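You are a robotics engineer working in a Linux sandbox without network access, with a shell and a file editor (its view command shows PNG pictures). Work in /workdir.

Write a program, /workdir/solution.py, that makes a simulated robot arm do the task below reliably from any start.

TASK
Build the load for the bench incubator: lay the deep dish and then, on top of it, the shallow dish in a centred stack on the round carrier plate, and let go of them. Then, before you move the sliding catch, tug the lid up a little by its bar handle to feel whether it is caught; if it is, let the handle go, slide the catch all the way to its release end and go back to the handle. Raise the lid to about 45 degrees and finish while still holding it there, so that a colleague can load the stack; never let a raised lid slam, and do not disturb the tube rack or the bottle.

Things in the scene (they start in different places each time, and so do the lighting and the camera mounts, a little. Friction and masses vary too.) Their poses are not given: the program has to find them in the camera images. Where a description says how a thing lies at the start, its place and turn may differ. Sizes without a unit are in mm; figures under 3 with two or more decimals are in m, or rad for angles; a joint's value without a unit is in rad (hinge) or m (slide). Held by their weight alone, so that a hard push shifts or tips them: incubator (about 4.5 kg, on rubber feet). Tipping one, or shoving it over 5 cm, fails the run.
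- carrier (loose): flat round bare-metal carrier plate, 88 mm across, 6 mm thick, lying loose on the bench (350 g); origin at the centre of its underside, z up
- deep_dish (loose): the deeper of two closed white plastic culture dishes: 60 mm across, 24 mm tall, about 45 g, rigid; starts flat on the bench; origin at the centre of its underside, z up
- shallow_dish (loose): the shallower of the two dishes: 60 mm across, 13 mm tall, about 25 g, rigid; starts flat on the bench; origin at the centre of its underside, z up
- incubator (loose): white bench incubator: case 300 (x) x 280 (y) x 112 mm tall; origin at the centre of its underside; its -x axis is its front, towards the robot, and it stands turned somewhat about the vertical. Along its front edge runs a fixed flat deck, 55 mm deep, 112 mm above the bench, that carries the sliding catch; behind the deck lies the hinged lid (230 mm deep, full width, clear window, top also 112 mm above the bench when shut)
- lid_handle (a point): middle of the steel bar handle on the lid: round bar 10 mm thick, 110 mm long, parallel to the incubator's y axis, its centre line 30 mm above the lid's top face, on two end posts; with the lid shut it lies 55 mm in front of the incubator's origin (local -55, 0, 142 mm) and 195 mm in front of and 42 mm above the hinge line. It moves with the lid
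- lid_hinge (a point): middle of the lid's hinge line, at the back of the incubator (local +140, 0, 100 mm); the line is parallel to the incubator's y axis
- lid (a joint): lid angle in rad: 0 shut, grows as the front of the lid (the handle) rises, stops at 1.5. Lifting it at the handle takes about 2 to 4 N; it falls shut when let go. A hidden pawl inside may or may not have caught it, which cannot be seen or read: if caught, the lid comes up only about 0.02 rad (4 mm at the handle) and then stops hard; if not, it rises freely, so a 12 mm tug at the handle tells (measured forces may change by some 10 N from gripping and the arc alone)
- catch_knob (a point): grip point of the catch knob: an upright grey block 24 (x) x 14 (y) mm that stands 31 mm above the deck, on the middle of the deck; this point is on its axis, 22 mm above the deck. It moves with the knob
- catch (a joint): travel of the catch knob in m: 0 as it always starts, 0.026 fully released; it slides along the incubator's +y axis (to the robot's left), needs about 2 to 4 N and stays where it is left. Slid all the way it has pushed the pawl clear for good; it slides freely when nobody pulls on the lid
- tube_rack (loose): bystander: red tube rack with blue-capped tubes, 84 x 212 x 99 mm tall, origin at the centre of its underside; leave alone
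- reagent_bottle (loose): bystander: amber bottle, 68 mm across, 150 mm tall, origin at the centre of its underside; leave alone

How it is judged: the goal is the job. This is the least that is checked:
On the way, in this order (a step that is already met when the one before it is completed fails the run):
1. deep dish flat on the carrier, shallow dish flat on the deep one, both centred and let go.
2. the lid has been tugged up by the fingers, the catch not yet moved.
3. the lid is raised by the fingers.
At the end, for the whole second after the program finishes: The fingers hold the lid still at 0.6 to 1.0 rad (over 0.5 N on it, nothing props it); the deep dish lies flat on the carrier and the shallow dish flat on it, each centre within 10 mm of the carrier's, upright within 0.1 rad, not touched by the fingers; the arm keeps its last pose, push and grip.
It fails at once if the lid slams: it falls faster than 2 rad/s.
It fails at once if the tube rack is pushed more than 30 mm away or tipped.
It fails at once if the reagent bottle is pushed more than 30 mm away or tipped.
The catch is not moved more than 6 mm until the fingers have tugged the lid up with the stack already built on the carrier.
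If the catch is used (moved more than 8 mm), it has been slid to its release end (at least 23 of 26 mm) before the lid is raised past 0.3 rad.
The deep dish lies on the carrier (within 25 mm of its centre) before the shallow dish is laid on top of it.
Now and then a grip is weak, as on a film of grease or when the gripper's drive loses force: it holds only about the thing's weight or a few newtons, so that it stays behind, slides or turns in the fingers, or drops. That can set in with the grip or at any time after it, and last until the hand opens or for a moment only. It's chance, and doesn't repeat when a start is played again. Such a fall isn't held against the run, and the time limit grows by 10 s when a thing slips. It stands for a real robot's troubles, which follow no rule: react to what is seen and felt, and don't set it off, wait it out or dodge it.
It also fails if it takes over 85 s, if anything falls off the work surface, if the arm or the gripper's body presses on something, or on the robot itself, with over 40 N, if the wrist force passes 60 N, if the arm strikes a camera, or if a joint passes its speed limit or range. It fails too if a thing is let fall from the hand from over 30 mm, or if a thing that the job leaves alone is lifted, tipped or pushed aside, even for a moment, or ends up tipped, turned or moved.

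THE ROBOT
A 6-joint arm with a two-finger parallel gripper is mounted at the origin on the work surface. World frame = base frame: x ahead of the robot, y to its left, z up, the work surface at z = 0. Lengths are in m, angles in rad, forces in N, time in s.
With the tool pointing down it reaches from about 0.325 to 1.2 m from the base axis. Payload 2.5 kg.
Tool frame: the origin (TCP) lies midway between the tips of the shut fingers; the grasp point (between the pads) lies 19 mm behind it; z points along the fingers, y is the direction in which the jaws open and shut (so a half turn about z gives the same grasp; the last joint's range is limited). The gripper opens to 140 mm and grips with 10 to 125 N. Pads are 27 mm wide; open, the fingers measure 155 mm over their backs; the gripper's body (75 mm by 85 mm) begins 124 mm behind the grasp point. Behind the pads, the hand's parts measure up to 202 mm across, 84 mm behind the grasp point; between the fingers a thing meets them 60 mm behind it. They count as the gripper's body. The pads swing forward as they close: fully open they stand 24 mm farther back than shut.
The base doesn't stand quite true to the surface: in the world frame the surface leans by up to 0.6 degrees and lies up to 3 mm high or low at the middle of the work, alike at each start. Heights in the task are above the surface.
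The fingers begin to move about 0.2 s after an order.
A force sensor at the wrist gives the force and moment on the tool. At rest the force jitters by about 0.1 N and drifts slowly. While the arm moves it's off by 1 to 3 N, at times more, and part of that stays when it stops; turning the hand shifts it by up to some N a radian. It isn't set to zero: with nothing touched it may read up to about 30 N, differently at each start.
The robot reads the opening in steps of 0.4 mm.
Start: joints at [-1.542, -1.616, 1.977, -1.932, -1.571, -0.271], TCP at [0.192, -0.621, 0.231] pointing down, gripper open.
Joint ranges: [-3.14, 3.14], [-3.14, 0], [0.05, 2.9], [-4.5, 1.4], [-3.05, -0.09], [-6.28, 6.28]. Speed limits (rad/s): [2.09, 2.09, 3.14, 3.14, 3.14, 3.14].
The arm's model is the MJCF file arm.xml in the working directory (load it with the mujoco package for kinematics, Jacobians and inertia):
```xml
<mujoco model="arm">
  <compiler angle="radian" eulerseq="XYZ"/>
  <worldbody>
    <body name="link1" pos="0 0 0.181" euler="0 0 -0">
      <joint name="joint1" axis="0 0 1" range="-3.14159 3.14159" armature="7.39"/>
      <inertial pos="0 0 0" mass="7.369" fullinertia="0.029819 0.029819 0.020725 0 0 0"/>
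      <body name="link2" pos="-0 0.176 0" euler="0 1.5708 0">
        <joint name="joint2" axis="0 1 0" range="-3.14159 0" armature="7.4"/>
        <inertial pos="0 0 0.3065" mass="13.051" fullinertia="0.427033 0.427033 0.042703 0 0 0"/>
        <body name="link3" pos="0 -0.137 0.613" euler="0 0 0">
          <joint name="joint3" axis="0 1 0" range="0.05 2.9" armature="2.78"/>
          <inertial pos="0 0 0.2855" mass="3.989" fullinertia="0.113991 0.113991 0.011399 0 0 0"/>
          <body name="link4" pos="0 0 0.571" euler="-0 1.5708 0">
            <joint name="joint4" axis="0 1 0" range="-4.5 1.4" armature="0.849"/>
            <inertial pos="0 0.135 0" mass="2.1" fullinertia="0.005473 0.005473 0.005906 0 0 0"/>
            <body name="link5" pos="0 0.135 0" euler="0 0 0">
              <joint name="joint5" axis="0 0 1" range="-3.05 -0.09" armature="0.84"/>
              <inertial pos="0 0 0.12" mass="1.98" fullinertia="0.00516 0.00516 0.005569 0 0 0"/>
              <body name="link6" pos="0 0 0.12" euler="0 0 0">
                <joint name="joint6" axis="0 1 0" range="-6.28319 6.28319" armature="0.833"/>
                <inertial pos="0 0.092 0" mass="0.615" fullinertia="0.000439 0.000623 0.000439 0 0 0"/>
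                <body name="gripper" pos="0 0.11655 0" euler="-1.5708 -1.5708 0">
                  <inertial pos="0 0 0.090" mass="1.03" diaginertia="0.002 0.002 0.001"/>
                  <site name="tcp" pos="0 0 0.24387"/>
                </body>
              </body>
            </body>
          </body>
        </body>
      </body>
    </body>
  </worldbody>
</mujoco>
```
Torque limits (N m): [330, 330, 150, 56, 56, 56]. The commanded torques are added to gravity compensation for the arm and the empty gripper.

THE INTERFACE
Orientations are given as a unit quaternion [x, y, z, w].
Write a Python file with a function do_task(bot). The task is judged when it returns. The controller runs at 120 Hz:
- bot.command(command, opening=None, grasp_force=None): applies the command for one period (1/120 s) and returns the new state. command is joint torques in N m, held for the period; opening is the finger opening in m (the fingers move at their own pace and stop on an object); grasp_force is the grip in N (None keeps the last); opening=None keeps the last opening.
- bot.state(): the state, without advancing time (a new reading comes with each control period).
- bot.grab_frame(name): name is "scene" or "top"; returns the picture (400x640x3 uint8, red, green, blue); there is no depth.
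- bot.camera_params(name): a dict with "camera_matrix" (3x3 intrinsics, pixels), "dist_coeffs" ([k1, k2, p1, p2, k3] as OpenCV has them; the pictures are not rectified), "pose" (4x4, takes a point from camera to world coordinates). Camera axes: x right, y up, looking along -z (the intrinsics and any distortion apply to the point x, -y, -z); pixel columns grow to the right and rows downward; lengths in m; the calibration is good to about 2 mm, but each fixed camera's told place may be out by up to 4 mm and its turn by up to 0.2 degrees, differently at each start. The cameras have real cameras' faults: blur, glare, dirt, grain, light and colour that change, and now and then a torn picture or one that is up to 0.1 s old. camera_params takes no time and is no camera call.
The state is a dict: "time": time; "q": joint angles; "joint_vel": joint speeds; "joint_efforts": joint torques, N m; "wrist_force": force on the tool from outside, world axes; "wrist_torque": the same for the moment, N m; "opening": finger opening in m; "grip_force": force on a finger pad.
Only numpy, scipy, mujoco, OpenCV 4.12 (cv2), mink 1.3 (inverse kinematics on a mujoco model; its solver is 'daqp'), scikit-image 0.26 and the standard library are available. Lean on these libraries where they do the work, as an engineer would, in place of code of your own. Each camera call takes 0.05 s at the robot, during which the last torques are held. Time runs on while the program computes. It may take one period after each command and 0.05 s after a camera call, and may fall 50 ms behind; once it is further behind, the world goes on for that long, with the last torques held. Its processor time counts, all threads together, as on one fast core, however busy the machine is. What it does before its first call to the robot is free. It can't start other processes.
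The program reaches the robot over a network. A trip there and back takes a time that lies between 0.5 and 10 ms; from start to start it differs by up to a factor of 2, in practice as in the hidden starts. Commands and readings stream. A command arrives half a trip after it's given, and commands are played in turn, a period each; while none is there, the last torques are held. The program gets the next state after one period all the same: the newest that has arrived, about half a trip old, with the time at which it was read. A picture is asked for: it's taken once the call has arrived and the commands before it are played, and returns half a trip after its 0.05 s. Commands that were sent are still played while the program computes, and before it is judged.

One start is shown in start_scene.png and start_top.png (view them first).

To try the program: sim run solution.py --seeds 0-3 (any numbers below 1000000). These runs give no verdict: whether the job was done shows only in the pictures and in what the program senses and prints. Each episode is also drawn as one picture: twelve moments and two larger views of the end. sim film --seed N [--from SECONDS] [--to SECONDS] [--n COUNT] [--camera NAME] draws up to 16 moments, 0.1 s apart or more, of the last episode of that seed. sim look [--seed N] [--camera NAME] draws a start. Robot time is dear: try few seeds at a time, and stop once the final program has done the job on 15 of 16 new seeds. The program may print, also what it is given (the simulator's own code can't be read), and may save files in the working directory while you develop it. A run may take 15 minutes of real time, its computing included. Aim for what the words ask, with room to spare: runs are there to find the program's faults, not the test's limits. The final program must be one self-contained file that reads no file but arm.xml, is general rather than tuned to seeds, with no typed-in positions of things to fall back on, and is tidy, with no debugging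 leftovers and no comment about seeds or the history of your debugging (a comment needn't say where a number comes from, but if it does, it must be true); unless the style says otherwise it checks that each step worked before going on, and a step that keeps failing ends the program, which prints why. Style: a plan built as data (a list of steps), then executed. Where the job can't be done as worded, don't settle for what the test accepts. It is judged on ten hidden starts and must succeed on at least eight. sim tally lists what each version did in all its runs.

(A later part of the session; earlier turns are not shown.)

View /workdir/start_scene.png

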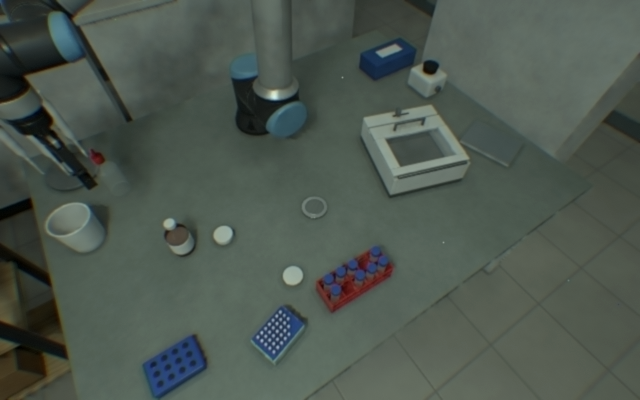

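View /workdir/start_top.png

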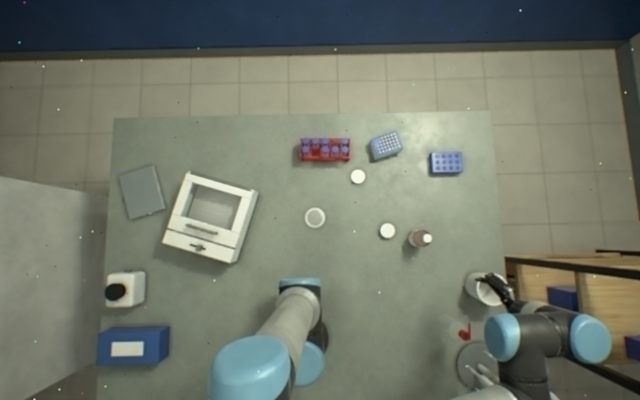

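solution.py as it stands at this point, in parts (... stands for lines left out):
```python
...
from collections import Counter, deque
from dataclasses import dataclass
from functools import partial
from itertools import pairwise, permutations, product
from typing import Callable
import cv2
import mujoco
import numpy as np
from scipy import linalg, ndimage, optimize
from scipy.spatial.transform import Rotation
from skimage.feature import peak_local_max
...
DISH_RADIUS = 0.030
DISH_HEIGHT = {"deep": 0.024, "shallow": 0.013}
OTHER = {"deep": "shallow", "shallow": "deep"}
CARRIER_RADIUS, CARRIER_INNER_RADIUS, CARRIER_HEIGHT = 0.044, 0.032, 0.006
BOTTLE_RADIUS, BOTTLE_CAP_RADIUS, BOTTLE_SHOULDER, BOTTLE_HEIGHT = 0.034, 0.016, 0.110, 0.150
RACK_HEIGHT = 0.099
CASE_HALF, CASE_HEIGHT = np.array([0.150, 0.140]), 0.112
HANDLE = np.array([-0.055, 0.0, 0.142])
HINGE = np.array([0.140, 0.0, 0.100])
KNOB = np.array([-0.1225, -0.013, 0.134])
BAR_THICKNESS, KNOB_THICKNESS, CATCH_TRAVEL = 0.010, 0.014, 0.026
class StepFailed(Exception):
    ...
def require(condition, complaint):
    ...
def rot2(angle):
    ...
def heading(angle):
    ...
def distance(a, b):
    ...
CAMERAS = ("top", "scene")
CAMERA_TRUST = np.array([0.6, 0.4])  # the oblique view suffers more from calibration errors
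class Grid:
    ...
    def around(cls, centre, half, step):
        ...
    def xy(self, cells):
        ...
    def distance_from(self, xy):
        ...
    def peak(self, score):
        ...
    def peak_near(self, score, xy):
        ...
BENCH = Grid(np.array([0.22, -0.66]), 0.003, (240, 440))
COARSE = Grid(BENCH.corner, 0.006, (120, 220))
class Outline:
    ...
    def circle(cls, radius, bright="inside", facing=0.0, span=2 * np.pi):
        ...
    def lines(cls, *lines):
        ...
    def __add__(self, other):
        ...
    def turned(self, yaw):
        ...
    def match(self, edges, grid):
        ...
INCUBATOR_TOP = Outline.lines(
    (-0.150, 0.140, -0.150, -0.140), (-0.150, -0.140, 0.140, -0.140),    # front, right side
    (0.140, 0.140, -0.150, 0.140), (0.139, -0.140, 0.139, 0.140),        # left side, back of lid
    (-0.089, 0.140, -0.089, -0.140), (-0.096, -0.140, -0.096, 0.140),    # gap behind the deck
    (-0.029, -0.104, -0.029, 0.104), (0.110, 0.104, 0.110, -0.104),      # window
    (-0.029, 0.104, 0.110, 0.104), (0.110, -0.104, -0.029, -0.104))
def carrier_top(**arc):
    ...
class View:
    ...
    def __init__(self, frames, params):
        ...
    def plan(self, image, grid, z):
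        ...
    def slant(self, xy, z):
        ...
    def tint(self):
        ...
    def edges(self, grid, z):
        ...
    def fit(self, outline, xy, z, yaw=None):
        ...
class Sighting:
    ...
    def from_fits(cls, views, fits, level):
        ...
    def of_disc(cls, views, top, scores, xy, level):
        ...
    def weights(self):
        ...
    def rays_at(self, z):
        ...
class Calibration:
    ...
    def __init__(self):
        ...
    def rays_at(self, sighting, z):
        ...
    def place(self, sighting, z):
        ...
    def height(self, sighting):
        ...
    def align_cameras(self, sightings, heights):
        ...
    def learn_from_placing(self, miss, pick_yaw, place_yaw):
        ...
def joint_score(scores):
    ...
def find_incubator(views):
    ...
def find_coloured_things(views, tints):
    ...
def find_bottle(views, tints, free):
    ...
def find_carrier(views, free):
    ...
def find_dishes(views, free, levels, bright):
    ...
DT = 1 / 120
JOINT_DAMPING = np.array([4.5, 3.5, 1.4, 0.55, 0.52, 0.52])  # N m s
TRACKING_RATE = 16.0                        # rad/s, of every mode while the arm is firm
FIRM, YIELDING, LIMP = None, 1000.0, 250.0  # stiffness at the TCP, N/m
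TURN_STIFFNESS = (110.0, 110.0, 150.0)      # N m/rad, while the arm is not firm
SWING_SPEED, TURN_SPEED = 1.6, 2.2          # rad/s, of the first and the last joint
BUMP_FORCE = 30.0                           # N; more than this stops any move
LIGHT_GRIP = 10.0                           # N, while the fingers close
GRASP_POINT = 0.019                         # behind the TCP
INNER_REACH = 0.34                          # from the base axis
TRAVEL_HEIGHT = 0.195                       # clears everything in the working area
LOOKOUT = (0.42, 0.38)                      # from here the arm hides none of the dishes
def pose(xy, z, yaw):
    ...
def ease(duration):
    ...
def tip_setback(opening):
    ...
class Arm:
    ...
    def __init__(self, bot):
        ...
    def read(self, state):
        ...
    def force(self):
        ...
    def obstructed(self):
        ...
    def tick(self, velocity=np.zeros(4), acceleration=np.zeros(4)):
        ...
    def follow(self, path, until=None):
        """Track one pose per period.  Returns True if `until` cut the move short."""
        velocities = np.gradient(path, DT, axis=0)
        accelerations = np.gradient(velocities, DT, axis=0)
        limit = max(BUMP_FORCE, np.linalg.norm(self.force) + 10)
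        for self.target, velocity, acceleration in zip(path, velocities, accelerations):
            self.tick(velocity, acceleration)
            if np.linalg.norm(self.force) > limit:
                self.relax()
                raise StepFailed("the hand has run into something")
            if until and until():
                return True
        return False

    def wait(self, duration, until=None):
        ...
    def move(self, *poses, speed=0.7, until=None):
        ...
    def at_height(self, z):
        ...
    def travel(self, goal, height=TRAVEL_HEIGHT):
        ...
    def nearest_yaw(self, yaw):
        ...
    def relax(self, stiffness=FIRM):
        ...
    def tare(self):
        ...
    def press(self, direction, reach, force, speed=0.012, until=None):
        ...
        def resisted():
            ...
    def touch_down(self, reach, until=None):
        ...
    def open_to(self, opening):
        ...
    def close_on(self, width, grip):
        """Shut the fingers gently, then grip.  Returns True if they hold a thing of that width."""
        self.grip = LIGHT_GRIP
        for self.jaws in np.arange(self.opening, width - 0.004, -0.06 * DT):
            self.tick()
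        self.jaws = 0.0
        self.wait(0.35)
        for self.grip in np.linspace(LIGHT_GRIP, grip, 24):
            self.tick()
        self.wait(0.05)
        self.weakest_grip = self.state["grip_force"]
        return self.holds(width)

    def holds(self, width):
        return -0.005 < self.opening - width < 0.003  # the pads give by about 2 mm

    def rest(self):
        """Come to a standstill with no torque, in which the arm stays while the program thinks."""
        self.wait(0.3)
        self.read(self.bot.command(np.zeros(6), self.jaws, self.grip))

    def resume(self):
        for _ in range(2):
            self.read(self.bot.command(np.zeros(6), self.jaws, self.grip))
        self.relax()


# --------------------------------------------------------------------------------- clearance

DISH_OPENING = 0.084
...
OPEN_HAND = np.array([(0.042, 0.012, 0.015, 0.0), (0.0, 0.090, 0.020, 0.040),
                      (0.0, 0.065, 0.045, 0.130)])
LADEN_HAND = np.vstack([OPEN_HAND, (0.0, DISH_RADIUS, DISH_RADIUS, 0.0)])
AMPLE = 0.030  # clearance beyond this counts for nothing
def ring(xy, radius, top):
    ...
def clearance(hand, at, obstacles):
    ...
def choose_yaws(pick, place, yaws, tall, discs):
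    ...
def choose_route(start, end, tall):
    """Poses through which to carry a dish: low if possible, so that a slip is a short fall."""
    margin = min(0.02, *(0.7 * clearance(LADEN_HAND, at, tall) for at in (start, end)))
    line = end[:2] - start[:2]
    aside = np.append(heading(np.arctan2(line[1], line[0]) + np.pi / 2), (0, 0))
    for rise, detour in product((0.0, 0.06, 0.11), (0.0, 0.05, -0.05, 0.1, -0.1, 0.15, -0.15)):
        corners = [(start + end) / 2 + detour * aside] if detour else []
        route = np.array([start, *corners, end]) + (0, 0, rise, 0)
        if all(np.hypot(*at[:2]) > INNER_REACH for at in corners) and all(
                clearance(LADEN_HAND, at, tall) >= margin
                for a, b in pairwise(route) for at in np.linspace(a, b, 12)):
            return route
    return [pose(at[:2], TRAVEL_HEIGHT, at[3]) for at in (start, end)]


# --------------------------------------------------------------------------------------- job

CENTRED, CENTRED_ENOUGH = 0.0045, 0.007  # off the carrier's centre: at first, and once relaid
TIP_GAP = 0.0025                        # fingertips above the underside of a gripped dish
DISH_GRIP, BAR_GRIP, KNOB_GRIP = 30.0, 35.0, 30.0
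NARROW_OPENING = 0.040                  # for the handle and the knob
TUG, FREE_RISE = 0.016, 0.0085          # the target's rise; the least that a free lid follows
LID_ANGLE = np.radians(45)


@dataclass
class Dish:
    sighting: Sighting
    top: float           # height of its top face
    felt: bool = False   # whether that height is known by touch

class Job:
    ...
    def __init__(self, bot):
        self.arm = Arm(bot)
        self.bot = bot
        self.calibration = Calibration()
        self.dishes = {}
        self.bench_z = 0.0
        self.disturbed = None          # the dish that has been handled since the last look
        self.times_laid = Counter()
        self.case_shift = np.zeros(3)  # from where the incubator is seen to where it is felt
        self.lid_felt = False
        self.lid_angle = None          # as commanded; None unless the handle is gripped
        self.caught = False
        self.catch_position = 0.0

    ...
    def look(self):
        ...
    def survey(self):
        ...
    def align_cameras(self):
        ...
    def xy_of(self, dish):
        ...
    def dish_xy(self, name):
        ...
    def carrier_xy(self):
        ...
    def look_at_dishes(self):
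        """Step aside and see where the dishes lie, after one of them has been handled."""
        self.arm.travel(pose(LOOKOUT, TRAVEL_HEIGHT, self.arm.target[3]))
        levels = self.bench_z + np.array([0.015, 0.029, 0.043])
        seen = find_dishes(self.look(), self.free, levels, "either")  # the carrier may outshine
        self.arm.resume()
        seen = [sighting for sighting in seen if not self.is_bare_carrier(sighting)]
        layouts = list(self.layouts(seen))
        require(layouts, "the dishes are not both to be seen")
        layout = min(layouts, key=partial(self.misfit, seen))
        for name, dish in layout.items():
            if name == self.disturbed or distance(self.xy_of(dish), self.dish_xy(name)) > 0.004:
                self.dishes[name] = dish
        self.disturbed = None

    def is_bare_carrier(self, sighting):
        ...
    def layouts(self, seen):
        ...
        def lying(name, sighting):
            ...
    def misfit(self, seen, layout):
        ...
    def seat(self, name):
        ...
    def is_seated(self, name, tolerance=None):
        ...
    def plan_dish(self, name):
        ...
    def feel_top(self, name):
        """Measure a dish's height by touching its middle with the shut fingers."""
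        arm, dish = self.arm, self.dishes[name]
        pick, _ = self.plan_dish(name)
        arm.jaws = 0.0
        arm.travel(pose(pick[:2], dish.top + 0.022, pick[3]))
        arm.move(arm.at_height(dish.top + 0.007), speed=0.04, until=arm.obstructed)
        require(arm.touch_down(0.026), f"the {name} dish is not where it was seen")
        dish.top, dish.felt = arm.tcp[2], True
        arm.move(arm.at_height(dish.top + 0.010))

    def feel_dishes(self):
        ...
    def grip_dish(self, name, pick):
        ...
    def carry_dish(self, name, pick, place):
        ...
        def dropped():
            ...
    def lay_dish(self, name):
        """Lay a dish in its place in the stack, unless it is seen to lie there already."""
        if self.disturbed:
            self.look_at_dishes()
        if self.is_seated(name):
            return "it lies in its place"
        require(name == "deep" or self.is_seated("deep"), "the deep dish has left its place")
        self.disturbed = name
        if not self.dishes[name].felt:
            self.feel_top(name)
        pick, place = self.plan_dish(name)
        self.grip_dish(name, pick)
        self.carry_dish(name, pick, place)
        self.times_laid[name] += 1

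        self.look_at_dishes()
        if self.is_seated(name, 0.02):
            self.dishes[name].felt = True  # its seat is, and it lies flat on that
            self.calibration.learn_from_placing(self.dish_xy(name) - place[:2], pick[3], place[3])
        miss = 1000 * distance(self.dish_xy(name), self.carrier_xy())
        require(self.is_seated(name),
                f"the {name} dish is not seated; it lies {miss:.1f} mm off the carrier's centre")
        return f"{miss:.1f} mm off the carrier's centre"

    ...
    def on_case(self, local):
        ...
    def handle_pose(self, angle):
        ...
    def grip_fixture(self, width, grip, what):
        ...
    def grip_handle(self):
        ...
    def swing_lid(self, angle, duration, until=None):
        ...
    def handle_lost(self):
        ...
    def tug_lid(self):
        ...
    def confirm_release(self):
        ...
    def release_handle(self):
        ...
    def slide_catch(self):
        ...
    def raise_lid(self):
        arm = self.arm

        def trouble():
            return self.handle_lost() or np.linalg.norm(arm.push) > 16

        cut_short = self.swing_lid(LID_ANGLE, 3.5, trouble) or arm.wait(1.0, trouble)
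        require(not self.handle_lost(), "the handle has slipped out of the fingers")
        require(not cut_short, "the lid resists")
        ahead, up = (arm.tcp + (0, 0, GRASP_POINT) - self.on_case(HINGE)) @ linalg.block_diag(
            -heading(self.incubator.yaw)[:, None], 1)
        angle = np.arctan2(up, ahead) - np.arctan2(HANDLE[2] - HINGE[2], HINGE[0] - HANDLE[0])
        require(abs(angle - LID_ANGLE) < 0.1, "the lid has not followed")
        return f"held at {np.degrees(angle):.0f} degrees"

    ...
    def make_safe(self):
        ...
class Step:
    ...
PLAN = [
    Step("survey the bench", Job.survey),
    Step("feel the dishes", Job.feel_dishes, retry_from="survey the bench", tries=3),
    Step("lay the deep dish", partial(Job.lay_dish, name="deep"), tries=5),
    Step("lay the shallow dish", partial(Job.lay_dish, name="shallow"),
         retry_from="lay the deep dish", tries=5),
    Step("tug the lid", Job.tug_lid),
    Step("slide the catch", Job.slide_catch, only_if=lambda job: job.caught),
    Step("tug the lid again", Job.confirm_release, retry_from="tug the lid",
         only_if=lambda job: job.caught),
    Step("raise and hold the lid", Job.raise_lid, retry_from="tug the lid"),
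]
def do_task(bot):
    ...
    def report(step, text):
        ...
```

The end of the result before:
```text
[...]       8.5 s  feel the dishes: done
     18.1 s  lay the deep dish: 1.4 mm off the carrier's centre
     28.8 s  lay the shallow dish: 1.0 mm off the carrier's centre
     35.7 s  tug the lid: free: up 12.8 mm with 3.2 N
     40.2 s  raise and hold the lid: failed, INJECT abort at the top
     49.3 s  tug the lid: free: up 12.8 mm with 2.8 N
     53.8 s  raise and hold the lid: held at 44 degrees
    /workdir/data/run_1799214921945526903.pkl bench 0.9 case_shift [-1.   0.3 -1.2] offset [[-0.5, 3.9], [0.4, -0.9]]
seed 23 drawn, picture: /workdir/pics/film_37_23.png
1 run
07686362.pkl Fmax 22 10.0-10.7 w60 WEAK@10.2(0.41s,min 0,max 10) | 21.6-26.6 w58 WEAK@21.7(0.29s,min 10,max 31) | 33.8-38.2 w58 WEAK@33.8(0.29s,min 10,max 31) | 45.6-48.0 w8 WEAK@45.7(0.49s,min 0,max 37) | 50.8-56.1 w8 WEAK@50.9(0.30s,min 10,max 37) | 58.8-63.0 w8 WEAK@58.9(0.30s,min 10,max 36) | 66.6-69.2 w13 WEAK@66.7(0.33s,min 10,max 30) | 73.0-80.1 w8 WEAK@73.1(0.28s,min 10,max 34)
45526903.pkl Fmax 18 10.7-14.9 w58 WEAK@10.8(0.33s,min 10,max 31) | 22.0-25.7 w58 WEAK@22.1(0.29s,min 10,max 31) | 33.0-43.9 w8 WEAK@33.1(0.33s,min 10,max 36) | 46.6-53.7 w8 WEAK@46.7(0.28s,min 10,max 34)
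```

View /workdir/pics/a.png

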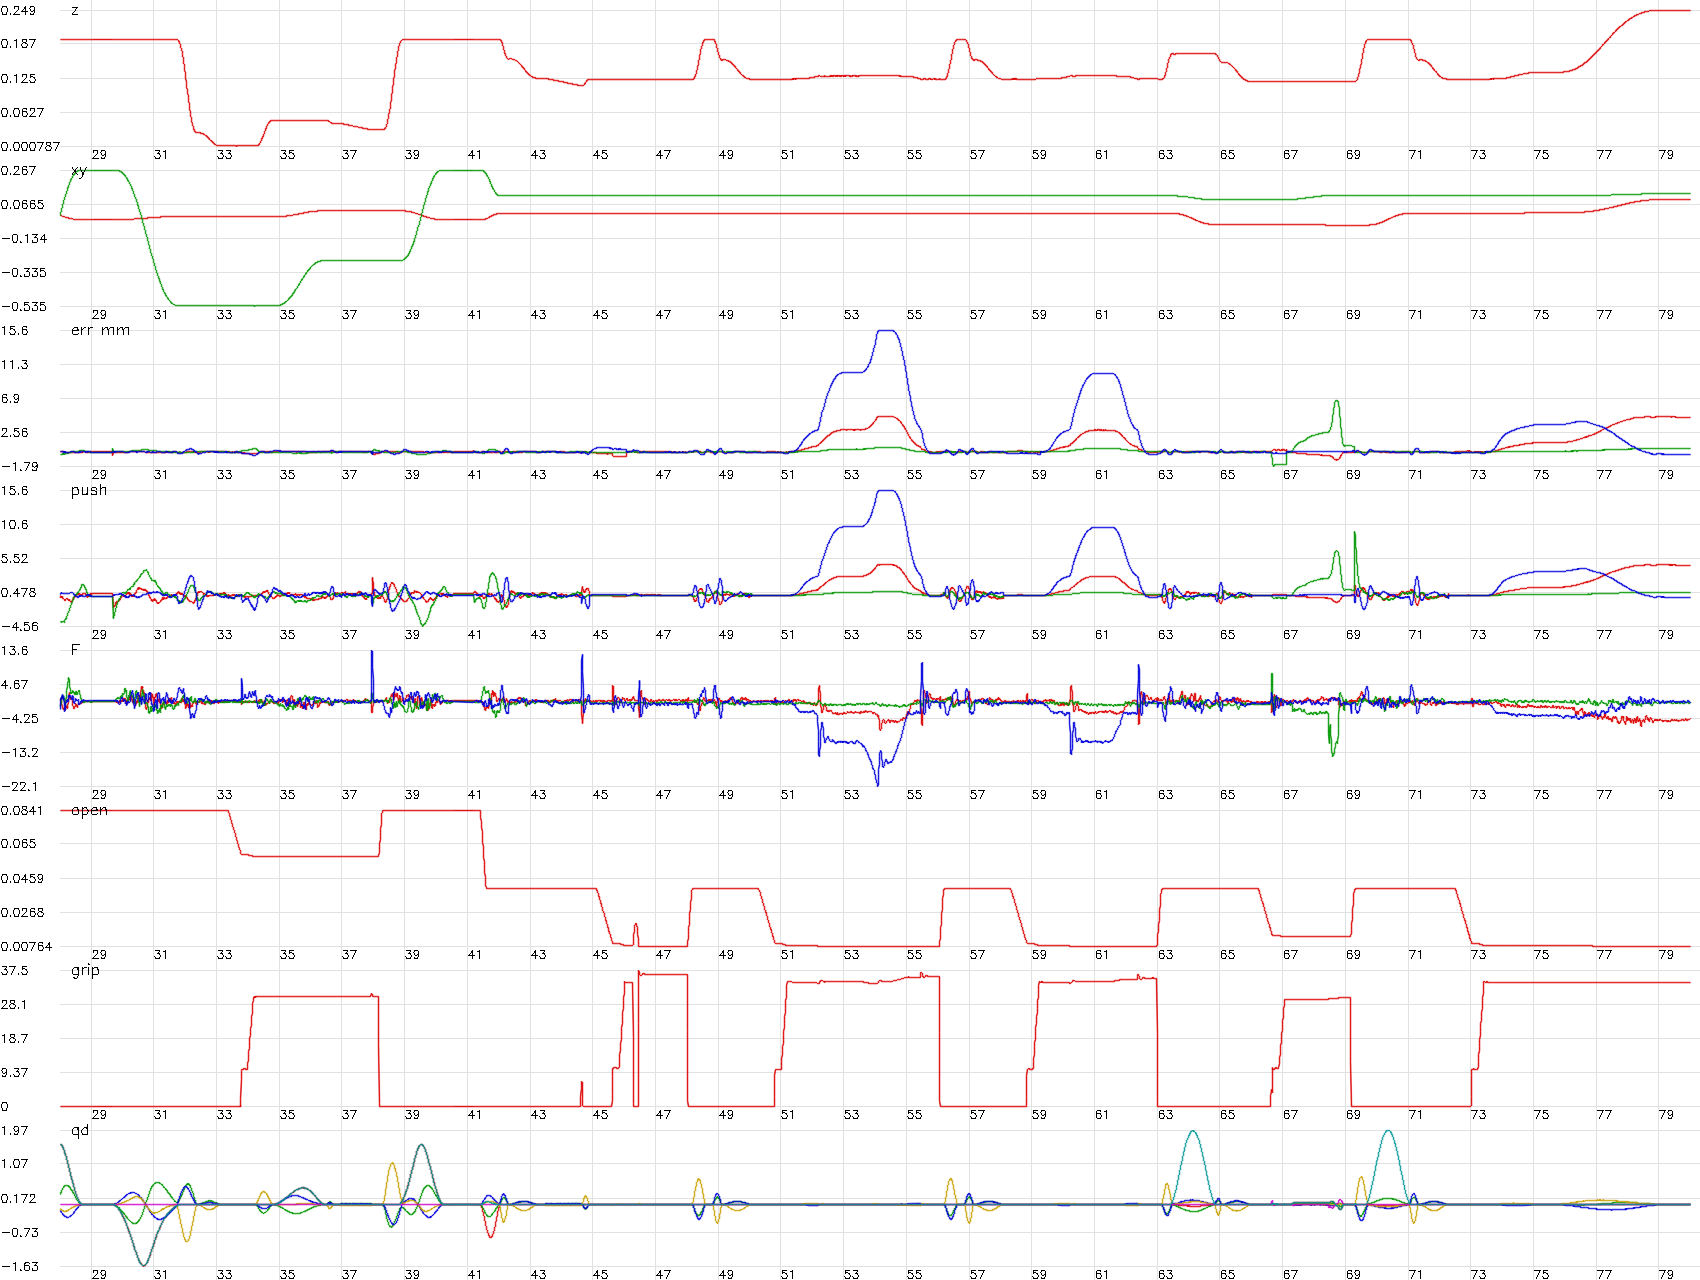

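```bash
cd /workdir; python - <<'E'
s=open('solution.py').read()
def rep(a,b,n=1):
    global s
    assert s.count(a)==n,(a,s.count(a))
    s=s.replace(a,b)
def between(a,b,new):
    global s
    i=s.index(a); j=s.index(b,i); s=s[:i]+new+s[j:]
rep('''        for self.jaws in np.arange(self.opening, width - 0.004, -0.06 * DT):
''','''        for opening in np.arange(self.opening, width - 0.004, -0.06 * DT):
            self.jaws = opening
''')
rep('''        for self.grip in np.linspace(LIGHT_GRIP, grip, 24):
''','''        for force in np.linspace(LIGHT_GRIP, grip, 24):
            self.grip = force
''')
rep('''        for self.target, velocity, acceleration in zip(path, velocities, accelerations):
''','''        for target, velocity, acceleration in zip(path, velocities, accelerations):
            self.target = target
''')
rep('''    top: float           # height of its top face
    felt: bool = False   # whether that height is known by touch
''','''    top: float                # height of its top face
    top_known: bool = False   # by touch, or from the seat that it lies on
''')
rep("self.dishes[name].felt = True  # its seat is, and it lies flat on that","self.dishes[name].top_known = True")
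rep("dish.top, dish.felt =","dish.top, dish.top_known =")
rep("self.dishes[name].felt:","self.dishes[name].top_known:")
between("        ahead, up = (arm.tcp","        require(abs(angle - LID",'''        lever = arm.tcp + (0, 0, GRASP_POINT) - self.on_case(HINGE)
        angle = (np.arctan2(lever[2], -lever[:2] @ heading(self.incubator.yaw))
                 - np.arctan2(HANDLE[2] - HINGE[2], HINGE[0] - HANDLE[0]))
''')
rep('''        self.dishes = {}
''','''        self.incubator = self.carrier = None  # sightings
        self.dishes = {}
        self.obstacles = None          # the tall things, as posts (x, y, top)
        self.free = None               # the cells of BENCH on which a dish can lie
''')
rep('''        self.catch_position = 0.0
''','''        self.catch_position = 0.0      # how far the knob has been slid
''')
rep('''        self.bench_z = 0.0
''','''        self.bench_z = 0.0             # as felt at the dishes
''')
rep('''    def resume(self):
''','''    def resume(self):
        """Take up control again from wherever the arm has come to rest."""
''')
between("CENTRED, CENTRED_ENOUGH","LID_ANGLE =",'''CENTRED, CENTRED_ENOUGH = 0.0045, 0.007  # off the carrier's centre: at first, and once relaid
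TIP_GAP = 0.0025                         # fingertips above the underside of a gripped dish
DISH_GRIP, BAR_GRIP, KNOB_GRIP = 30.0, 35.0, 30.0
NARROW_OPENING = 0.040                   # for the handle and the knob
TUG, FREE_RISE = 0.016, 0.0085           # the target's rise; the least that a free lid follows
''')
rep('''"either")  # the carrier may outshine
''','''"either")  # the carrier shines too
''')
open('solution.py','w').write(s)
E
sed -i 's/j=i\[8:-3\]/j=i[55:-3] if len(i)>62 else i/' summ.py
awk 'length>100{print FILENAME": "FNR}' solution.py; sed -n '/^# -* arm/,$p' solution.py
python - <<'E'
exec(open('/workdir/off.py').read().split('ims=[]')[0])
o=S.choose_yaws; R=[]
def c(*a):
    r=o(*a); R.append(round(1e3*r[2])); return r
S.choose_yaws=c
for i in range(24):
    j=S.Job(Bot(load(i))); j.survey(); j.plan_dish('deep'); j.dishes['deep']=S.Dish(j.carrier,.006); j.plan_dish('shallow')
print(R)
E
```

```text
solution.py: 503
# --------------------------------------------------------------------------------------- arm
# A hand pose is (x, y, z, yaw): the TCP, pointing down, and the direction in which the jaws open.

DT = 1 / 120
JOINT_DAMPING = np.array([4.5, 3.5, 1.4, 0.55, 0.52, 0.52])  # N m s
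TRACKING_RATE = 16.0                        # rad/s, of every mode while the arm is firm
FIRM, YIELDING, LIMP = None, 1000.0, 250.0  # stiffness at the TCP, N/m
TURN_STIFFNESS = (110.0, 110.0, 150.0)      # N m/rad, while the arm is not firm
SWING_SPEED, TURN_SPEED = 1.6, 2.2          # rad/s, of the first and the last joint
BUMP_FORCE = 30.0                           # N; more than this stops any move
LIGHT_GRIP = 10.0                           # N, while the fingers close
GRASP_POINT = 0.019                         # behind the TCP
INNER_REACH = 0.34                          # from the base axis
TRAVEL_HEIGHT = 0.195                       # clears everything in the working area
LOOKOUT = (0.42, 0.38)                      # from here the arm hides none of the dishes


def pose(xy, z, yaw):
    return np.array([*xy, z, yaw])


def ease(duration):
    """Minimum-jerk progress from 0 to 1, one value per control period."""
    u = np.linspace(0, 1, max(round(duration / DT), 3))
    return u ** 3 * (10 - 15 * u + 6 * u ** 2)


def tip_setback(opening):
    """How far the fingertips stand behind the TCP, as the pads swing back on opening."""
    return 0.024 * (opening / 0.140) ** 2.4


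class Arm:
    """Cartesian impedance control, with the moves and the feeling that are built on it."""

    def __init__(self, bot):
        self.model = mujoco.MjModel.from_xml_path("arm.xml")
        self.model.opt.gravity[:] = 0  # the robot compensates gravity itself
        self.data = mujoco.MjData(self.model)
        self.bot = bot
        self.forces = deque(maxlen=12)
        self.stiffness, self.jaws, self.grip = FIRM, None, None
        self.weakest_grip = 0.0  # since the fingers last closed on something
        self.read(bot.state())
        jaw_axis = self.rotation[:, 1]
        self.home = np.append(self.tcp, np.arctan2(jaw_axis[1], jaw_axis[0]))
        self.target = self.home.copy()
        self.force_zero = self.forces[-1]
        self.push = np.zeros(3)  # the force of the impedance spring on the hand

    def read(self, state):
        self.state = state
        self.opening = state["opening"]
        self.forces.append(state["wrist_force"])
        self.weakest_grip = min(self.weakest_grip, state["grip_force"])
        self.data.qpos[:], self.data.qvel[:] = state["q"], state["joint_vel"]
        mujoco.mj_forward(self.model, self.data)
        site = self.data.site("tcp")
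        self.tcp, self.rotation = site.xpos.copy(), site.xmat.reshape(3, 3).copy()

    @property
    def force(self):
        return np.mean(list(self.forces)[-3:], axis=0) - self.force_zero

    def obstructed(self):
        return self.force[2] > 6 and self.push[2] < -3

    def tick(self, velocity=np.zeros(4), acceleration=np.zeros(4)):
        model, data = self.model, self.data
        jac, jac_dot, mobility = np.zeros((3, 6, 6))
        mujoco.mj_jacSite(model, data, jac[:3], jac[3:], model.site("tcp").id)
        mujoco.mj_jacDot(model, data, jac_dot[:3], jac_dot[3:], self.tcp, model.body("gripper").id)
        mujoco.mj_solveM(model, data, mobility, jac)
        inertia = np.linalg.inv(jac @ mobility.T)
        if self.stiffness is FIRM:
            spring = TRACKING_RATE ** 2 * inertia
        else:
            spring = np.diag([self.stiffness] * 3 + [*TURN_STIFFNESS])
        squared_rates, modes = linalg.eigh(spring, inertia)
        damper = inertia @ modes @ np.diag(1.7 * np.sqrt(squared_rates)) @ modes.T @ inertia

        c, s = heading(self.target[3])
        wanted = np.array([[-s, c, 0], [c, s, 0], [0, 0, -1]])
        error = np.append(self.target[:3] - self.tcp,
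                          Rotation.from_matrix(wanted @ self.rotation.T).as_rotvec())
        self.push = spring[:3] @ error
        twist, twist_rate = (np.insert(v, 3, (0, 0)) for v in (velocity, acceleration))
        wrench = (inertia @ (twist_rate - jac_dot @ data.qvel) + spring @ error
                  + damper @ (twist - jac @ data.qvel))
        torque = jac.T @ wrench + data.qfrc_bias + JOINT_DAMPING * np.linalg.solve(jac, twist)
        self.read(self.bot.command(torque, self.jaws, self.grip))

    def follow(self, path, until=None):
        """Track one pose per period.  Returns True if `until` cut the move short."""
        velocities = np.gradient(path, DT, axis=0)
        accelerations = np.gradient(velocities, DT, axis=0)
        limit = max(BUMP_FORCE, np.linalg.norm(self.force) + 10)
        for target, velocity, acceleration in zip(path, velocities, accelerations):
            self.target = target
            self.tick(velocity, acceleration)
            if np.linalg.norm(self.force) > limit:
                self.relax()
                raise StepFailed("the hand has run into something")
            if until and until():
                return True
        return False

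    def wait(self, duration, until=None):
        return self.follow(np.tile(self.target, (round(duration / DT), 1)), until)

    def move(self, *poses, speed=0.7, until=None):
        """Go through the poses in straight lines, rounding the corners a little."""
        legs = []
        for start, end in pairwise([self.target, *poses]):
            length, turn = distance(end[:3], start[:3]), abs(end[3] - start[3])
            radius = np.linalg.norm(np.linspace(start[:2], end[:2], 9), axis=1).min()
            swing = distance(end[:2], start[:2]) / radius  # bounds the turn of the first joint
            if length + turn > 1e-5:
                at_top_speed = max(length / speed, swing / SWING_SPEED, (swing + turn) / TURN_SPEED)
                duration = max(1.875 * at_top_speed, 1.7 * np.sqrt(length), 0.25)
                legs.append(ease(duration)[:, None] * (end - start))
        if not legs:
            return False
        path, previous = self.target + legs[0], legs[0]
        for leg in legs[1:]:
            overlap = min(len(previous), len(leg)) // 4
            path = np.pad(path, ((0, len(leg) - overlap), (0, 0)), mode="edge")
            path[-len(leg):] += leg
            previous = leg
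        return self.follow(path, until)

    def at_height(self, z):
        return pose(self.target[:2], z, self.target[3])

    def travel(self, goal, height=TRAVEL_HEIGHT):
        """Go up, across and down to the goal."""
        height = max(height, goal[2])
        self.move(self.at_height(max(height, self.target[2])), pose(goal[:2], height, goal[3]), goal)

    def nearest_yaw(self, yaw):
        """Of the half turns that give the same grasp, the nearest that the wrist has room for."""
        turns = yaw + np.pi * np.arange(-4, 5)
        turns = turns[np.abs(turns - self.home[3]) < 1.2 * np.pi]
        return turns[np.abs(turns - self.target[3]).argmin()]

    def relax(self, stiffness=FIRM):
        """Take the hand's present place as its target, so that it pushes on nothing."""
        self.target = np.append(self.tcp, self.target[3])
        self.stiffness = stiffness

    def tare(self):
        self.wait(0.15)
        self.force_zero = np.mean(self.forces, axis=0)

    def press(self, direction, reach, force, speed=0.012, until=None):
        """Creep along a direction until that force resists.  Returns True if it does."""
        def resisted():
            return -self.force @ direction > force and self.push @ direction > force / 3

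        self.tare()
        speeds = speed * np.minimum(np.arange(round(reach / speed / DT) + 6) / 12, 1)
        path = self.target + np.outer(np.cumsum(speeds) * DT, np.append(direction, 0))
        self.follow(path, lambda: resisted() or (until and until()))
        return resisted()

    def touch_down(self, reach, until=None):
        touched = self.press(np.array([0.0, 0.0, -1.0]), reach, 3.0, until=until)
        self.relax()
        return touched

    def open_to(self, opening):
        self.jaws = opening
        require(self.wait(1.5, lambda: abs(self.opening - opening) < 0.002),
                "the fingers do not open")

    def close_on(self, width, grip):
        """Shut the fingers gently, then grip.  Returns True if they hold a thing of that width."""
        self.grip = LIGHT_GRIP
        for opening in np.arange(self.opening, width - 0.004, -0.06 * DT):
            self.jaws = opening
            self.tick()
        self.jaws = 0.0
        self.wait(0.35)
        for force in np.linspace(LIGHT_GRIP, grip, 24):
            self.grip = force
            self.tick()
        self.wait(0.05)
        self.weakest_grip = self.state["grip_force"]
        return self.holds(width)

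    def holds(self, width):
        return -0.005 < self.opening - width < 0.003  # the pads give by about 2 mm

    def rest(self):
        """Come to a standstill with no torque, in which the arm stays while the program thinks."""
        self.wait(0.3)
        self.read(self.bot.command(np.zeros(6), self.jaws, self.grip))

    def resume(self):
        """Take up control again from wherever the arm has come to rest."""
        for _ in range(2):
            self.read(self.bot.command(np.zeros(6), self.jaws, self.grip))
        self.relax()


# --------------------------------------------------------------------------------- clearance

DISH_OPENING = 0.084
# The hand as mirrored pairs of boxes: the middle and the half length along the jaws, the half
# width, and the underside's height above the TCP.
OPEN_HAND = np.array([(0.042, 0.012, 0.015, 0.0), (0.0, 0.090, 0.020, 0.040),
                      (0.0, 0.065, 0.045, 0.130)])
LADEN_HAND = np.vstack([OPEN_HAND, (0.0, DISH_RADIUS, DISH_RADIUS, 0.0)])
AMPLE = 0.030  # clearance beyond this counts for nothing


def ring(xy, radius, top):
    return np.column_stack([xy + Outline.circle(radius).points[::3], np.full(24, top)])


def clearance(hand, at, obstacles):
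    """Least distance from the hand at a pose to the obstacles, upright posts (x, y, top)."""
    near = obstacles[np.linalg.norm(obstacles[:, :2] - at[:2], axis=1) < 0.13]
    along, across = np.abs((near[:, :2] - at[:2]) @ rot2(at[3])).T[..., None]
    middle, half_length, half_width, underside = hand.T
    gaps = (np.abs(along - middle) - half_length, across - half_width,
            at[2] + underside - near[:, 2:])
    return np.linalg.norm(np.maximum(gaps, 0), axis=0).min(initial=AMPLE)


def choose_yaws(pick, place, yaws, tall, discs):
    """The yaws that leave the hand most room at both ends, and how much room that is.

    Discs are (xy, radius, top); they are in the way only if they reach above the fingertips.
    """
    room = []
    for end in (pick, place):
        beside = np.vstack([tall, *(ring(*disc) for disc in discs if disc[2] > end[2] + 0.004)])
        room.append(np.array([clearance(OPEN_HAND, np.append(end, yaw), beside) for yaw in yaws]))
    merit = (np.minimum.outer(*room) + 0.2 * np.add.outer(*room)
             - 0.004 * np.abs(np.subtract.outer(yaws, yaws))
             - 0.001 * np.abs(yaws - yaws.mean())[:, None])
    i, j = np.unravel_index(merit.argmax(), merit.shape)
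    return yaws[i], yaws[j], min(room[0][i], room[1][j])


def choose_route(start, end, tall):
    """Poses through which to carry a dish: low if possible, so that a slip is a short fall."""
    margin = min(0.02, *(0.7 * clearance(LADEN_HAND, at, tall) for at in (start, end)))
    line = end[:2] - start[:2]
    aside = np.append(heading(np.arctan2(line[1], line[0]) + np.pi / 2), (0, 0))
    for rise, detour in product((0.0, 0.06, 0.11), (0.0, 0.05, -0.05, 0.1, -0.1, 0.15, -0.15)):
        corners = [(start + end) / 2 + detour * aside] if detour else []
        route = np.array([start, *corners, end]) + (0, 0, rise, 0)
        if all(np.hypot(*at[:2]) > INNER_REACH for at in corners) and all(
                clearance(LADEN_HAND, at, tall) >= margin
                for a, b in pairwise(route) for at in np.linspace(a, b, 12)):
            return route
    return [pose(at[:2], TRAVEL_HEIGHT, at[3]) for at in (start, end)]


# --------------------------------------------------------------------------------------- job

CENTRED, CENTRED_ENOUGH = 0.0045, 0.007  # off the carrier's centre: at first, and once relaid
TIP_GAP = 0.0025                         # fingertips above the underside of a gripped dish
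DISH_GRIP, BAR_GRIP, KNOB_GRIP = 30.0, 35.0, 30.0
NARROW_OPENING = 0.040                   # for the handle and the knob
TUG, FREE_RISE = 0.016, 0.0085           # the target's rise; the least that a free lid follows
LID_ANGLE = np.radians(45)


@dataclass
class Dish:
    sighting: Sighting
    top: float                # height of its top face
    top_known: bool = False   # by touch, or from the seat that it lies on


class Job:
    """What is known about the bench, and the steps that act on it."""

    def __init__(self, bot):
        self.arm = Arm(bot)
        self.bot = bot
        self.calibration = Calibration()
        self.incubator = self.carrier = None  # sightings
        self.dishes = {}
        self.obstacles = None          # the tall things, as posts (x, y, top)
        self.free = None               # the cells of BENCH on which a dish can lie
        self.bench_z = 0.0             # as felt at the dishes
        self.disturbed = None          # the dish that has been handled since the last look
        self.times_laid = Counter()
        self.case_shift = np.zeros(3)  # from where the incubator is seen to where it is felt
        self.lid_felt = False
        self.lid_angle = None          # as commanded; None unless the handle is gripped
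        self.caught = False
        self.catch_position = 0.0      # how far the knob has been slid

    # Looking

    def look(self):
        self.arm.rest()
        frames = [[self.bot.grab_frame(name) for name in CAMERAS] for _ in range(5)]
        return [View(own, self.bot.camera_params(name)) for name, own in zip(CAMERAS, zip(*frames))]

    def survey(self):
        """Find everything, from the starting pose, where the arm hides nothing."""
        if distance(self.arm.target, self.arm.home) > 0.02:
            self.arm.travel(self.arm.home, self.arm.home[2])
        views = self.look()
        tints = [view.tint() for view in views]
        self.incubator = find_incubator(views)
        cells = COARSE.xy(np.moveaxis(np.indices(COARSE.shape), 0, 2))
        local = (cells - self.on_case((0, 0, 0))[:2]) @ rot2(self.incubator.yaw)
        heights = find_coloured_things(views, tints)
        heights[np.all(np.abs(local) < CASE_HALF + 0.005, axis=2)] = CASE_HEIGHT
        taken = heights > 0
        self.free = ~np.kron(ndimage.binary_dilation(taken), np.ones((2, 2), bool))
        bottle = find_bottle(views, tints, self.free)
        self.free &= BENCH.distance_from(bottle) > 0.05
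        edge = heights > ndimage.minimum_filter(heights, 3)
< truncated lines 323-367 >
...ays - self.carrier_xy(), axis=1).max() < 0.005

    def layouts(self, seen):
        """The ways in which the dishes may lie: side by side, or the handled one on the other."""
        def lying(name, sighting):
            dish = Dish(sighting, self.seat("deep") + DISH_HEIGHT[name])
            if distance(self.xy_of(dish), self.carrier_xy()) > CARRIER_RADIUS:
                dish.top -= CARRIER_HEIGHT
            return dish

        handled, other = self.disturbed, OTHER[self.disturbed]
        for first, second in permutations(seen, 2):
            yield {handled: lying(handled, first), other: lying(other, second)}
        for sighting in seen:
            dish = Dish(sighting, self.dishes[other].top + DISH_HEIGHT[handled])
            if distance(self.xy_of(dish), self.dish_xy(other)) < 1.5 * DISH_RADIUS:
                yield {handled: dish}

    def misfit(self, seen, layout):
        """How badly a layout explains the sightings, in metres."""
        cost = 0.0
        for name, dish in layout.items():
            cost += min(distance(*self.calibration.rays_at(dish.sighting, dish.top)), 0.015)
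            if name != self.disturbed:
                cost += min(distance(self.xy_of(dish), self.dish_xy(name)), 0.02)
        unexplained = [s for s in seen if all(s is not dish.sighting for dish in layout.values())]
        return cost + sum(0.03 * s.quality.prod() for s in unexplained)

    # The stack

    def seat(self, name):
        """Height of the face that a dish is to lie on."""
        return self.bench_z + CARRIER_HEIGHT + (DISH_HEIGHT["deep"] if name == "shallow" else 0)

    def is_seated(self, name, tolerance=None):
        tolerance = tolerance or (CENTRED if self.times_laid[name] < 2 else CENTRED_ENOUGH)
        return (distance(self.dish_xy(name), self.carrier_xy()) < tolerance
                and abs(self.dishes[name].top - self.seat(name) - DISH_HEIGHT[name]) < 0.005)

    def plan_dish(self, name):
        """The hand's poses for gripping a dish where it lies and for laying it in its place."""
        other = OTHER[name]
        above_underside = TIP_GAP - tip_setback(2 * DISH_RADIUS)
        pick = np.append(self.dish_xy(name),
                         self.dishes[name].top - DISH_HEIGHT[name] + above_underside)
        place = np.append(self.carrier_xy(), self.seat(name) + above_underside)
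        discs = [(place[:2], CARRIER_RADIUS, self.seat("deep")),
                 (self.dish_xy(other), DISH_RADIUS, self.dishes[other].top)]
        yaws = self.arm.nearest_yaw(self.arm.target[3]) + np.radians(np.arange(-100, 101, 10))
        pick_yaw, place_yaw, room = choose_yaws(pick, place, yaws, self.obstacles, discs)
        require(room > 0 and np.hypot(*pick[:2]) > INNER_REACH - 0.02,
                f"the fingers cannot get at the {name} dish")
        return np.append(pick, pick_yaw), np.append(place, place_yaw)

    def feel_top(self, name):
        """Measure a dish's height by touching its middle with the shut fingers."""
        arm, dish = self.arm, self.dishes[name]
        pick, _ = self.plan_dish(name)
        arm.jaws = 0.0
        arm.travel(pose(pick[:2], dish.top + 0.022, pick[3]))
        arm.move(arm.at_height(dish.top + 0.007), speed=0.04, until=arm.obstructed)
        require(arm.touch_down(0.026), f"the {name} dish is not where it was seen")
        dish.top, dish.top_known = arm.tcp[2], True
        arm.move(arm.at_height(dish.top + 0.010))

    def feel_dishes(self):
        """Confirm by touch which dish is the deep one, and learn the bench's height."""
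        for name in ("shallow", "deep"):
            self.feel_top(name)
        low, high = sorted(self.dishes.values(), key=lambda dish: dish.top)
        self.dishes = {"shallow": low, "deep": high}
        bench = [dish.top - DISH_HEIGHT[name] for name, dish in self.dishes.items()]
        require(np.ptp(bench) < 0.006, "the dishes do not have the heights they should have")
        self.bench_z = np.mean(bench)
        self.align_cameras()

    def grip_dish(self, name, pick):
        arm = self.arm
        above = pose(pick[:2], self.dishes[name].top + 0.010, pick[3])
        arm.jaws = DISH_OPENING
        arm.travel(above, above[2] if distance(arm.target, above) < 0.01 else TRAVEL_HEIGHT)
        arm.open_to(DISH_OPENING)
        require(not arm.move(pick, speed=0.06, until=arm.obstructed),
                f"a finger has met something beside the {name} dish")
        require(arm.close_on(2 * DISH_RADIUS, DISH_GRIP),
                f"the fingers have missed the {name} dish")

    def carry_dish(self, name, pick, place):
        """Take the gripped dish to its place, set it down by feel and let it go."""
        arm = self.arm

        def dropped():
            return not arm.holds(2 * DISH_RADIUS)

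        low = max(pick[2], place[2], self.dishes[OTHER[name]].top) + 0.016
        lifted, *route = choose_route(pose(pick[:2], low, pick[3]), pose(place[:2], low, place[3]),
                                      self.obstacles)
        sag = DISH_HEIGHT[name] - TIP_GAP  # the most that the dish can have slid down the pads
        require(not (arm.move(lifted, speed=0.15, until=dropped)
                     or arm.move(*route, speed=0.3, until=dropped)
                     or arm.move(place + (0, 0, sag + 0.001, 0), speed=0.15, until=dropped)),
                f"the {name} dish has slipped out of the fingers")
        arm.touch_down(sag + 0.006, until=dropped)
        arm.open_to(DISH_OPENING)

    def lay_dish(self, name):
        """Lay a dish in its place in the stack, unless it is seen to lie there already."""
        if self.disturbed:
            self.look_at_dishes()
        if self.is_seated(name):
            return "it lies in its place"
        require(name == "deep" or self.is_seated("deep"), "the deep dish has left its place")
        self.disturbed = name
        if not self.dishes[name].top_known:
            self.feel_top(name)
        pick, place = self.plan_dish(name)
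        self.grip_dish(name, pick)
        self.carry_dish(name, pick, place)
        self.times_laid[name] += 1

        self.look_at_dishes()
        if self.is_seated(name, 0.02):
            self.dishes[name].top_known = True
            self.calibration.learn_from_placing(self.dish_xy(name) - place[:2], pick[3], place[3])
        miss = 1000 * distance(self.dish_xy(name), self.carrier_xy())
        require(self.is_seated(name),
                f"the {name} dish is not seated; it lies {miss:.1f} mm off the carrier's centre")
        return f"{miss:.1f} mm off the carrier's centre"

    # The incubator

    def on_case(self, local):
        """A point of the incubator in the world."""
        centre = self.calibration.place(self.incubator, self.bench_z + CASE_HEIGHT)
        xy = centre + rot2(self.incubator.yaw) @ local[:2]
        return np.append(xy, self.bench_z + local[2]) + self.case_shift

    def handle_pose(self, angle):
        """The hand's pose when it holds the handle at a lid angle; the bar turns in the pads."""
        point = HINGE + Rotation.from_rotvec((0, angle, 0)).apply(HANDLE - HINGE)
        return np.append(self.on_case(point - (0, 0, GRASP_POINT)),
                         self.arm.nearest_yaw(self.incubator.yaw))

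    def grip_fixture(self, width, grip, what):
        """Close on a part of the incubator, letting it draw the hand to its middle."""
        arm = self.arm
        start = arm.target
        arm.stiffness = LIMP
        held = arm.close_on(width, grip)
        arm.relax(YIELDING)
        require(held, f"the fingers have missed the {what}")
        jaw_axis = np.append(heading(start[3]), 0)
        return jaw_axis * (jaw_axis @ (arm.tcp - start[:3]))

    def grip_handle(self):
        arm = self.arm
        arm.jaws = NARROW_OPENING
        arm.travel(self.handle_pose(0) + (0, 0, 0.035, 0))
        arm.open_to(NARROW_OPENING)
        require(not arm.move(self.handle_pose(0), speed=0.07, until=arm.obstructed),
                "a finger has met the handle")
        if not self.lid_felt:
            require(arm.touch_down(0.025), "the lid is not where it was seen")
            lid_z = arm.tcp[2] + tip_setback(NARROW_OPENING)
            self.case_shift[2] += lid_z - self.on_case((0, 0, CASE_HEIGHT))[2]
            self.lid_felt = True
            arm.move(self.handle_pose(0))
        self.case_shift += self.grip_fixture(BAR_THICKNESS, BAR_GRIP, "handle")
        self.lid_angle = 0.0

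    def swing_lid(self, angle, duration, until=None):
        """Take the handle along its arc.  Returns True if `until` cut the move short."""
        angles = self.lid_angle + (angle - self.lid_angle) * ease(duration)
        knots = np.linspace(0, 1, 9)
        arc = np.polynomial.polynomial.polyfit(knots, [self.handle_pose(a) for a in knots], 6)
        path = np.polynomial.polynomial.polyval(angles, arc).T
        path += np.outer(1 - ease(duration), self.arm.target - path[0])
        try:
            return self.arm.follow(path, until)
        finally:
            self.lid_angle = angles[np.linalg.norm(path - self.arm.target, axis=1).argmin()]

    def handle_lost(self):
        return not self.arm.holds(BAR_THICKNESS)

    def tug_lid(self):
        """Pull the handle up through the soft spring, and see how far the hand follows."""
        self.grip_handle()
        start = self.arm.tcp[2]
        self.swing_lid(TUG / (HINGE[0] - HANDLE[0]), 1.8, self.handle_lost)
        self.arm.wait(0.4, self.handle_lost)
        require(not self.handle_lost(), "the handle has slipped out of the fingers")
        require(self.arm.weakest_grip > BAR_GRIP / 2, "the grip gave way, so the tug tells nothing")
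        rise = self.arm.tcp[2] - start
        self.caught = rise < FREE_RISE
        return (f"{'caught' if self.caught else 'free'}: up {1000 * rise:.1f} mm "
                f"with {self.arm.push[2]:.1f} N")

    def confirm_release(self):
        outcome = self.tug_lid()
        require(not self.caught, "the lid is still caught")
        return outcome

    def release_handle(self):
        """Lower the lid until it is shut, and let the handle go."""
        if self.lid_angle is not None and not self.handle_lost():
            self.swing_lid(0.0, 1.1 + 2.5 * self.lid_angle, self.handle_lost)
        self.lid_angle = None
        self.arm.open_to(NARROW_OPENING)
        self.arm.relax()

    def slide_catch(self):
        arm = self.arm
        self.release_handle()
        along = np.append(heading(self.incubator.yaw + np.pi / 2), 0)
        start = self.on_case(KNOB + (0, 0, 0.004 - GRASP_POINT))
        grip = np.append(start + self.catch_position * along,
                         arm.nearest_yaw(self.incubator.yaw + np.pi / 2))
        arm.travel(grip + (0, 0, 0.035, 0), height=grip[2] + 0.050)
        require(not arm.move(grip, speed=0.07, until=arm.obstructed),
                "a finger has met the knob")
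        self.grip_fixture(KNOB_THICKNESS, KNOB_GRIP, "knob")
        stopped = arm.press(along, CATCH_TRAVEL + 0.025, 8.0, speed=0.025)
        arm.move(arm.target + np.append(0.004 * along, 0))
        travel = (arm.tcp - start) @ along
        held = arm.holds(KNOB_THICKNESS)
        self.catch_position = np.clip(travel, 0, CATCH_TRAVEL)
        arm.move(np.append(arm.tcp, arm.target[3]))
        arm.open_to(NARROW_OPENING)
        arm.relax()
        require(stopped and held and travel > CATCH_TRAVEL - 0.009,
                "the catch has not reached its end stop")
        return f"end stop felt {1000 * travel:.1f} mm from where the knob was seen"

    def raise_lid(self):
        arm = self.arm

        def trouble():
            return self.handle_lost() or np.linalg.norm(arm.push) > 16

        cut_short = self.swing_lid(LID_ANGLE, 3.5, trouble) or arm.wait(1.0, trouble)
        require(not self.handle_lost(), "the handle has slipped out of the fingers")
        require(not cut_short, "the lid resists")
        lever = arm.tcp + (0, 0, GRASP_POINT) - self.on_case(HINGE)
        angle = (np.arctan2(lever[2], -lever[:2] @ heading(self.incubator.yaw))
                 - np.arctan2(HANDLE[2] - HINGE[2], HINGE[0] - HANDLE[0]))
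        require(abs(angle - LID_ANGLE) < 0.1, "the lid has not followed")
        return f"held at {np.degrees(angle):.0f} degrees"

    # After a failure

    def make_safe(self):
        """Put down what the hand still holds, and lift the hand clear."""
        arm = self.arm
        arm.wait(0.4)
        if self.lid_angle is not None:
            self.release_handle()
        elif arm.jaws == 0 and arm.opening > 0.004:
            if self.disturbed:
                arm.touch_down(arm.tcp[2] - self.bench_z)
            arm.open_to(min(arm.opening + 0.024, 0.14))
        arm.relax()
        arm.move(arm.at_height(max(arm.target[2], TRAVEL_HEIGHT)))


# -------------------------------------------------------------------------------------- plan

@dataclass
class Step:
    name: str
    action: Callable         # takes the job; raises StepFailed, or may return a remark
    retry_from: str = None   # the step to go back to after a failure, if not this one
    only_if: Callable = None
    tries: int = 4


PLAN = [
    Step("survey the bench", Job.survey),
    Step("feel the dishes", Job.feel_dishes, retry_from="survey the bench", tries=3),
    Step("lay the deep dish", partial(Job.lay_dish, name="deep"), tries=5),
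    Step("lay the shallow dish", partial(Job.lay_dish, name="shallow"),
         retry_from="lay the deep dish", tries=5),
    Step("tug the lid", Job.tug_lid),
    Step("slide the catch", Job.slide_catch, only_if=lambda job: job.caught),
    Step("tug the lid again", Job.confirm_release, retry_from="tug the lid",
         only_if=lambda job: job.caught),
    Step("raise and hold the lid", Job.raise_lid, retry_from="tug the lid"),
]


def do_task(bot):
    job = Job(bot)
    names = [step.name for step in PLAN]
    failures = Counter()

    def report(step, text):
        print(f"{bot.state()['time']:5.1f} s  {step.name}: {text}")

    index = 0
    while index < len(PLAN):
        step = PLAN[index]
        try:
            if step.only_if is None or step.only_if(job):
                report(step, step.action(job) or "done")
            index += 1
        except StepFailed as failure:
            failures[step.name] += 1
            report(step, f"failed, {failure}")
            try:
                job.make_safe()
            except StepFailed as second_failure:
                report(step, f"giving up, as the hand cannot get clear: {second_failure}")
                return
            if failures[step.name] >= step.tries:
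                report(step, f"giving up after {step.tries} tries")
                return
            index = names.index(step.retry_from or step.name)
[30, 30, 30, 30, 30, 30, 30, 30, 30, 30, 30, 30, 30, 30, 30, 24, 30, 30, 18, 30, 30, 30, 30, 30, 30, 30, 30, 30, 30, 30, 30, 30, 30, 30, 30, 30, 30, 30, 30, 30, 30, 30, 30, 30, 30, 30, 27, 30]
```

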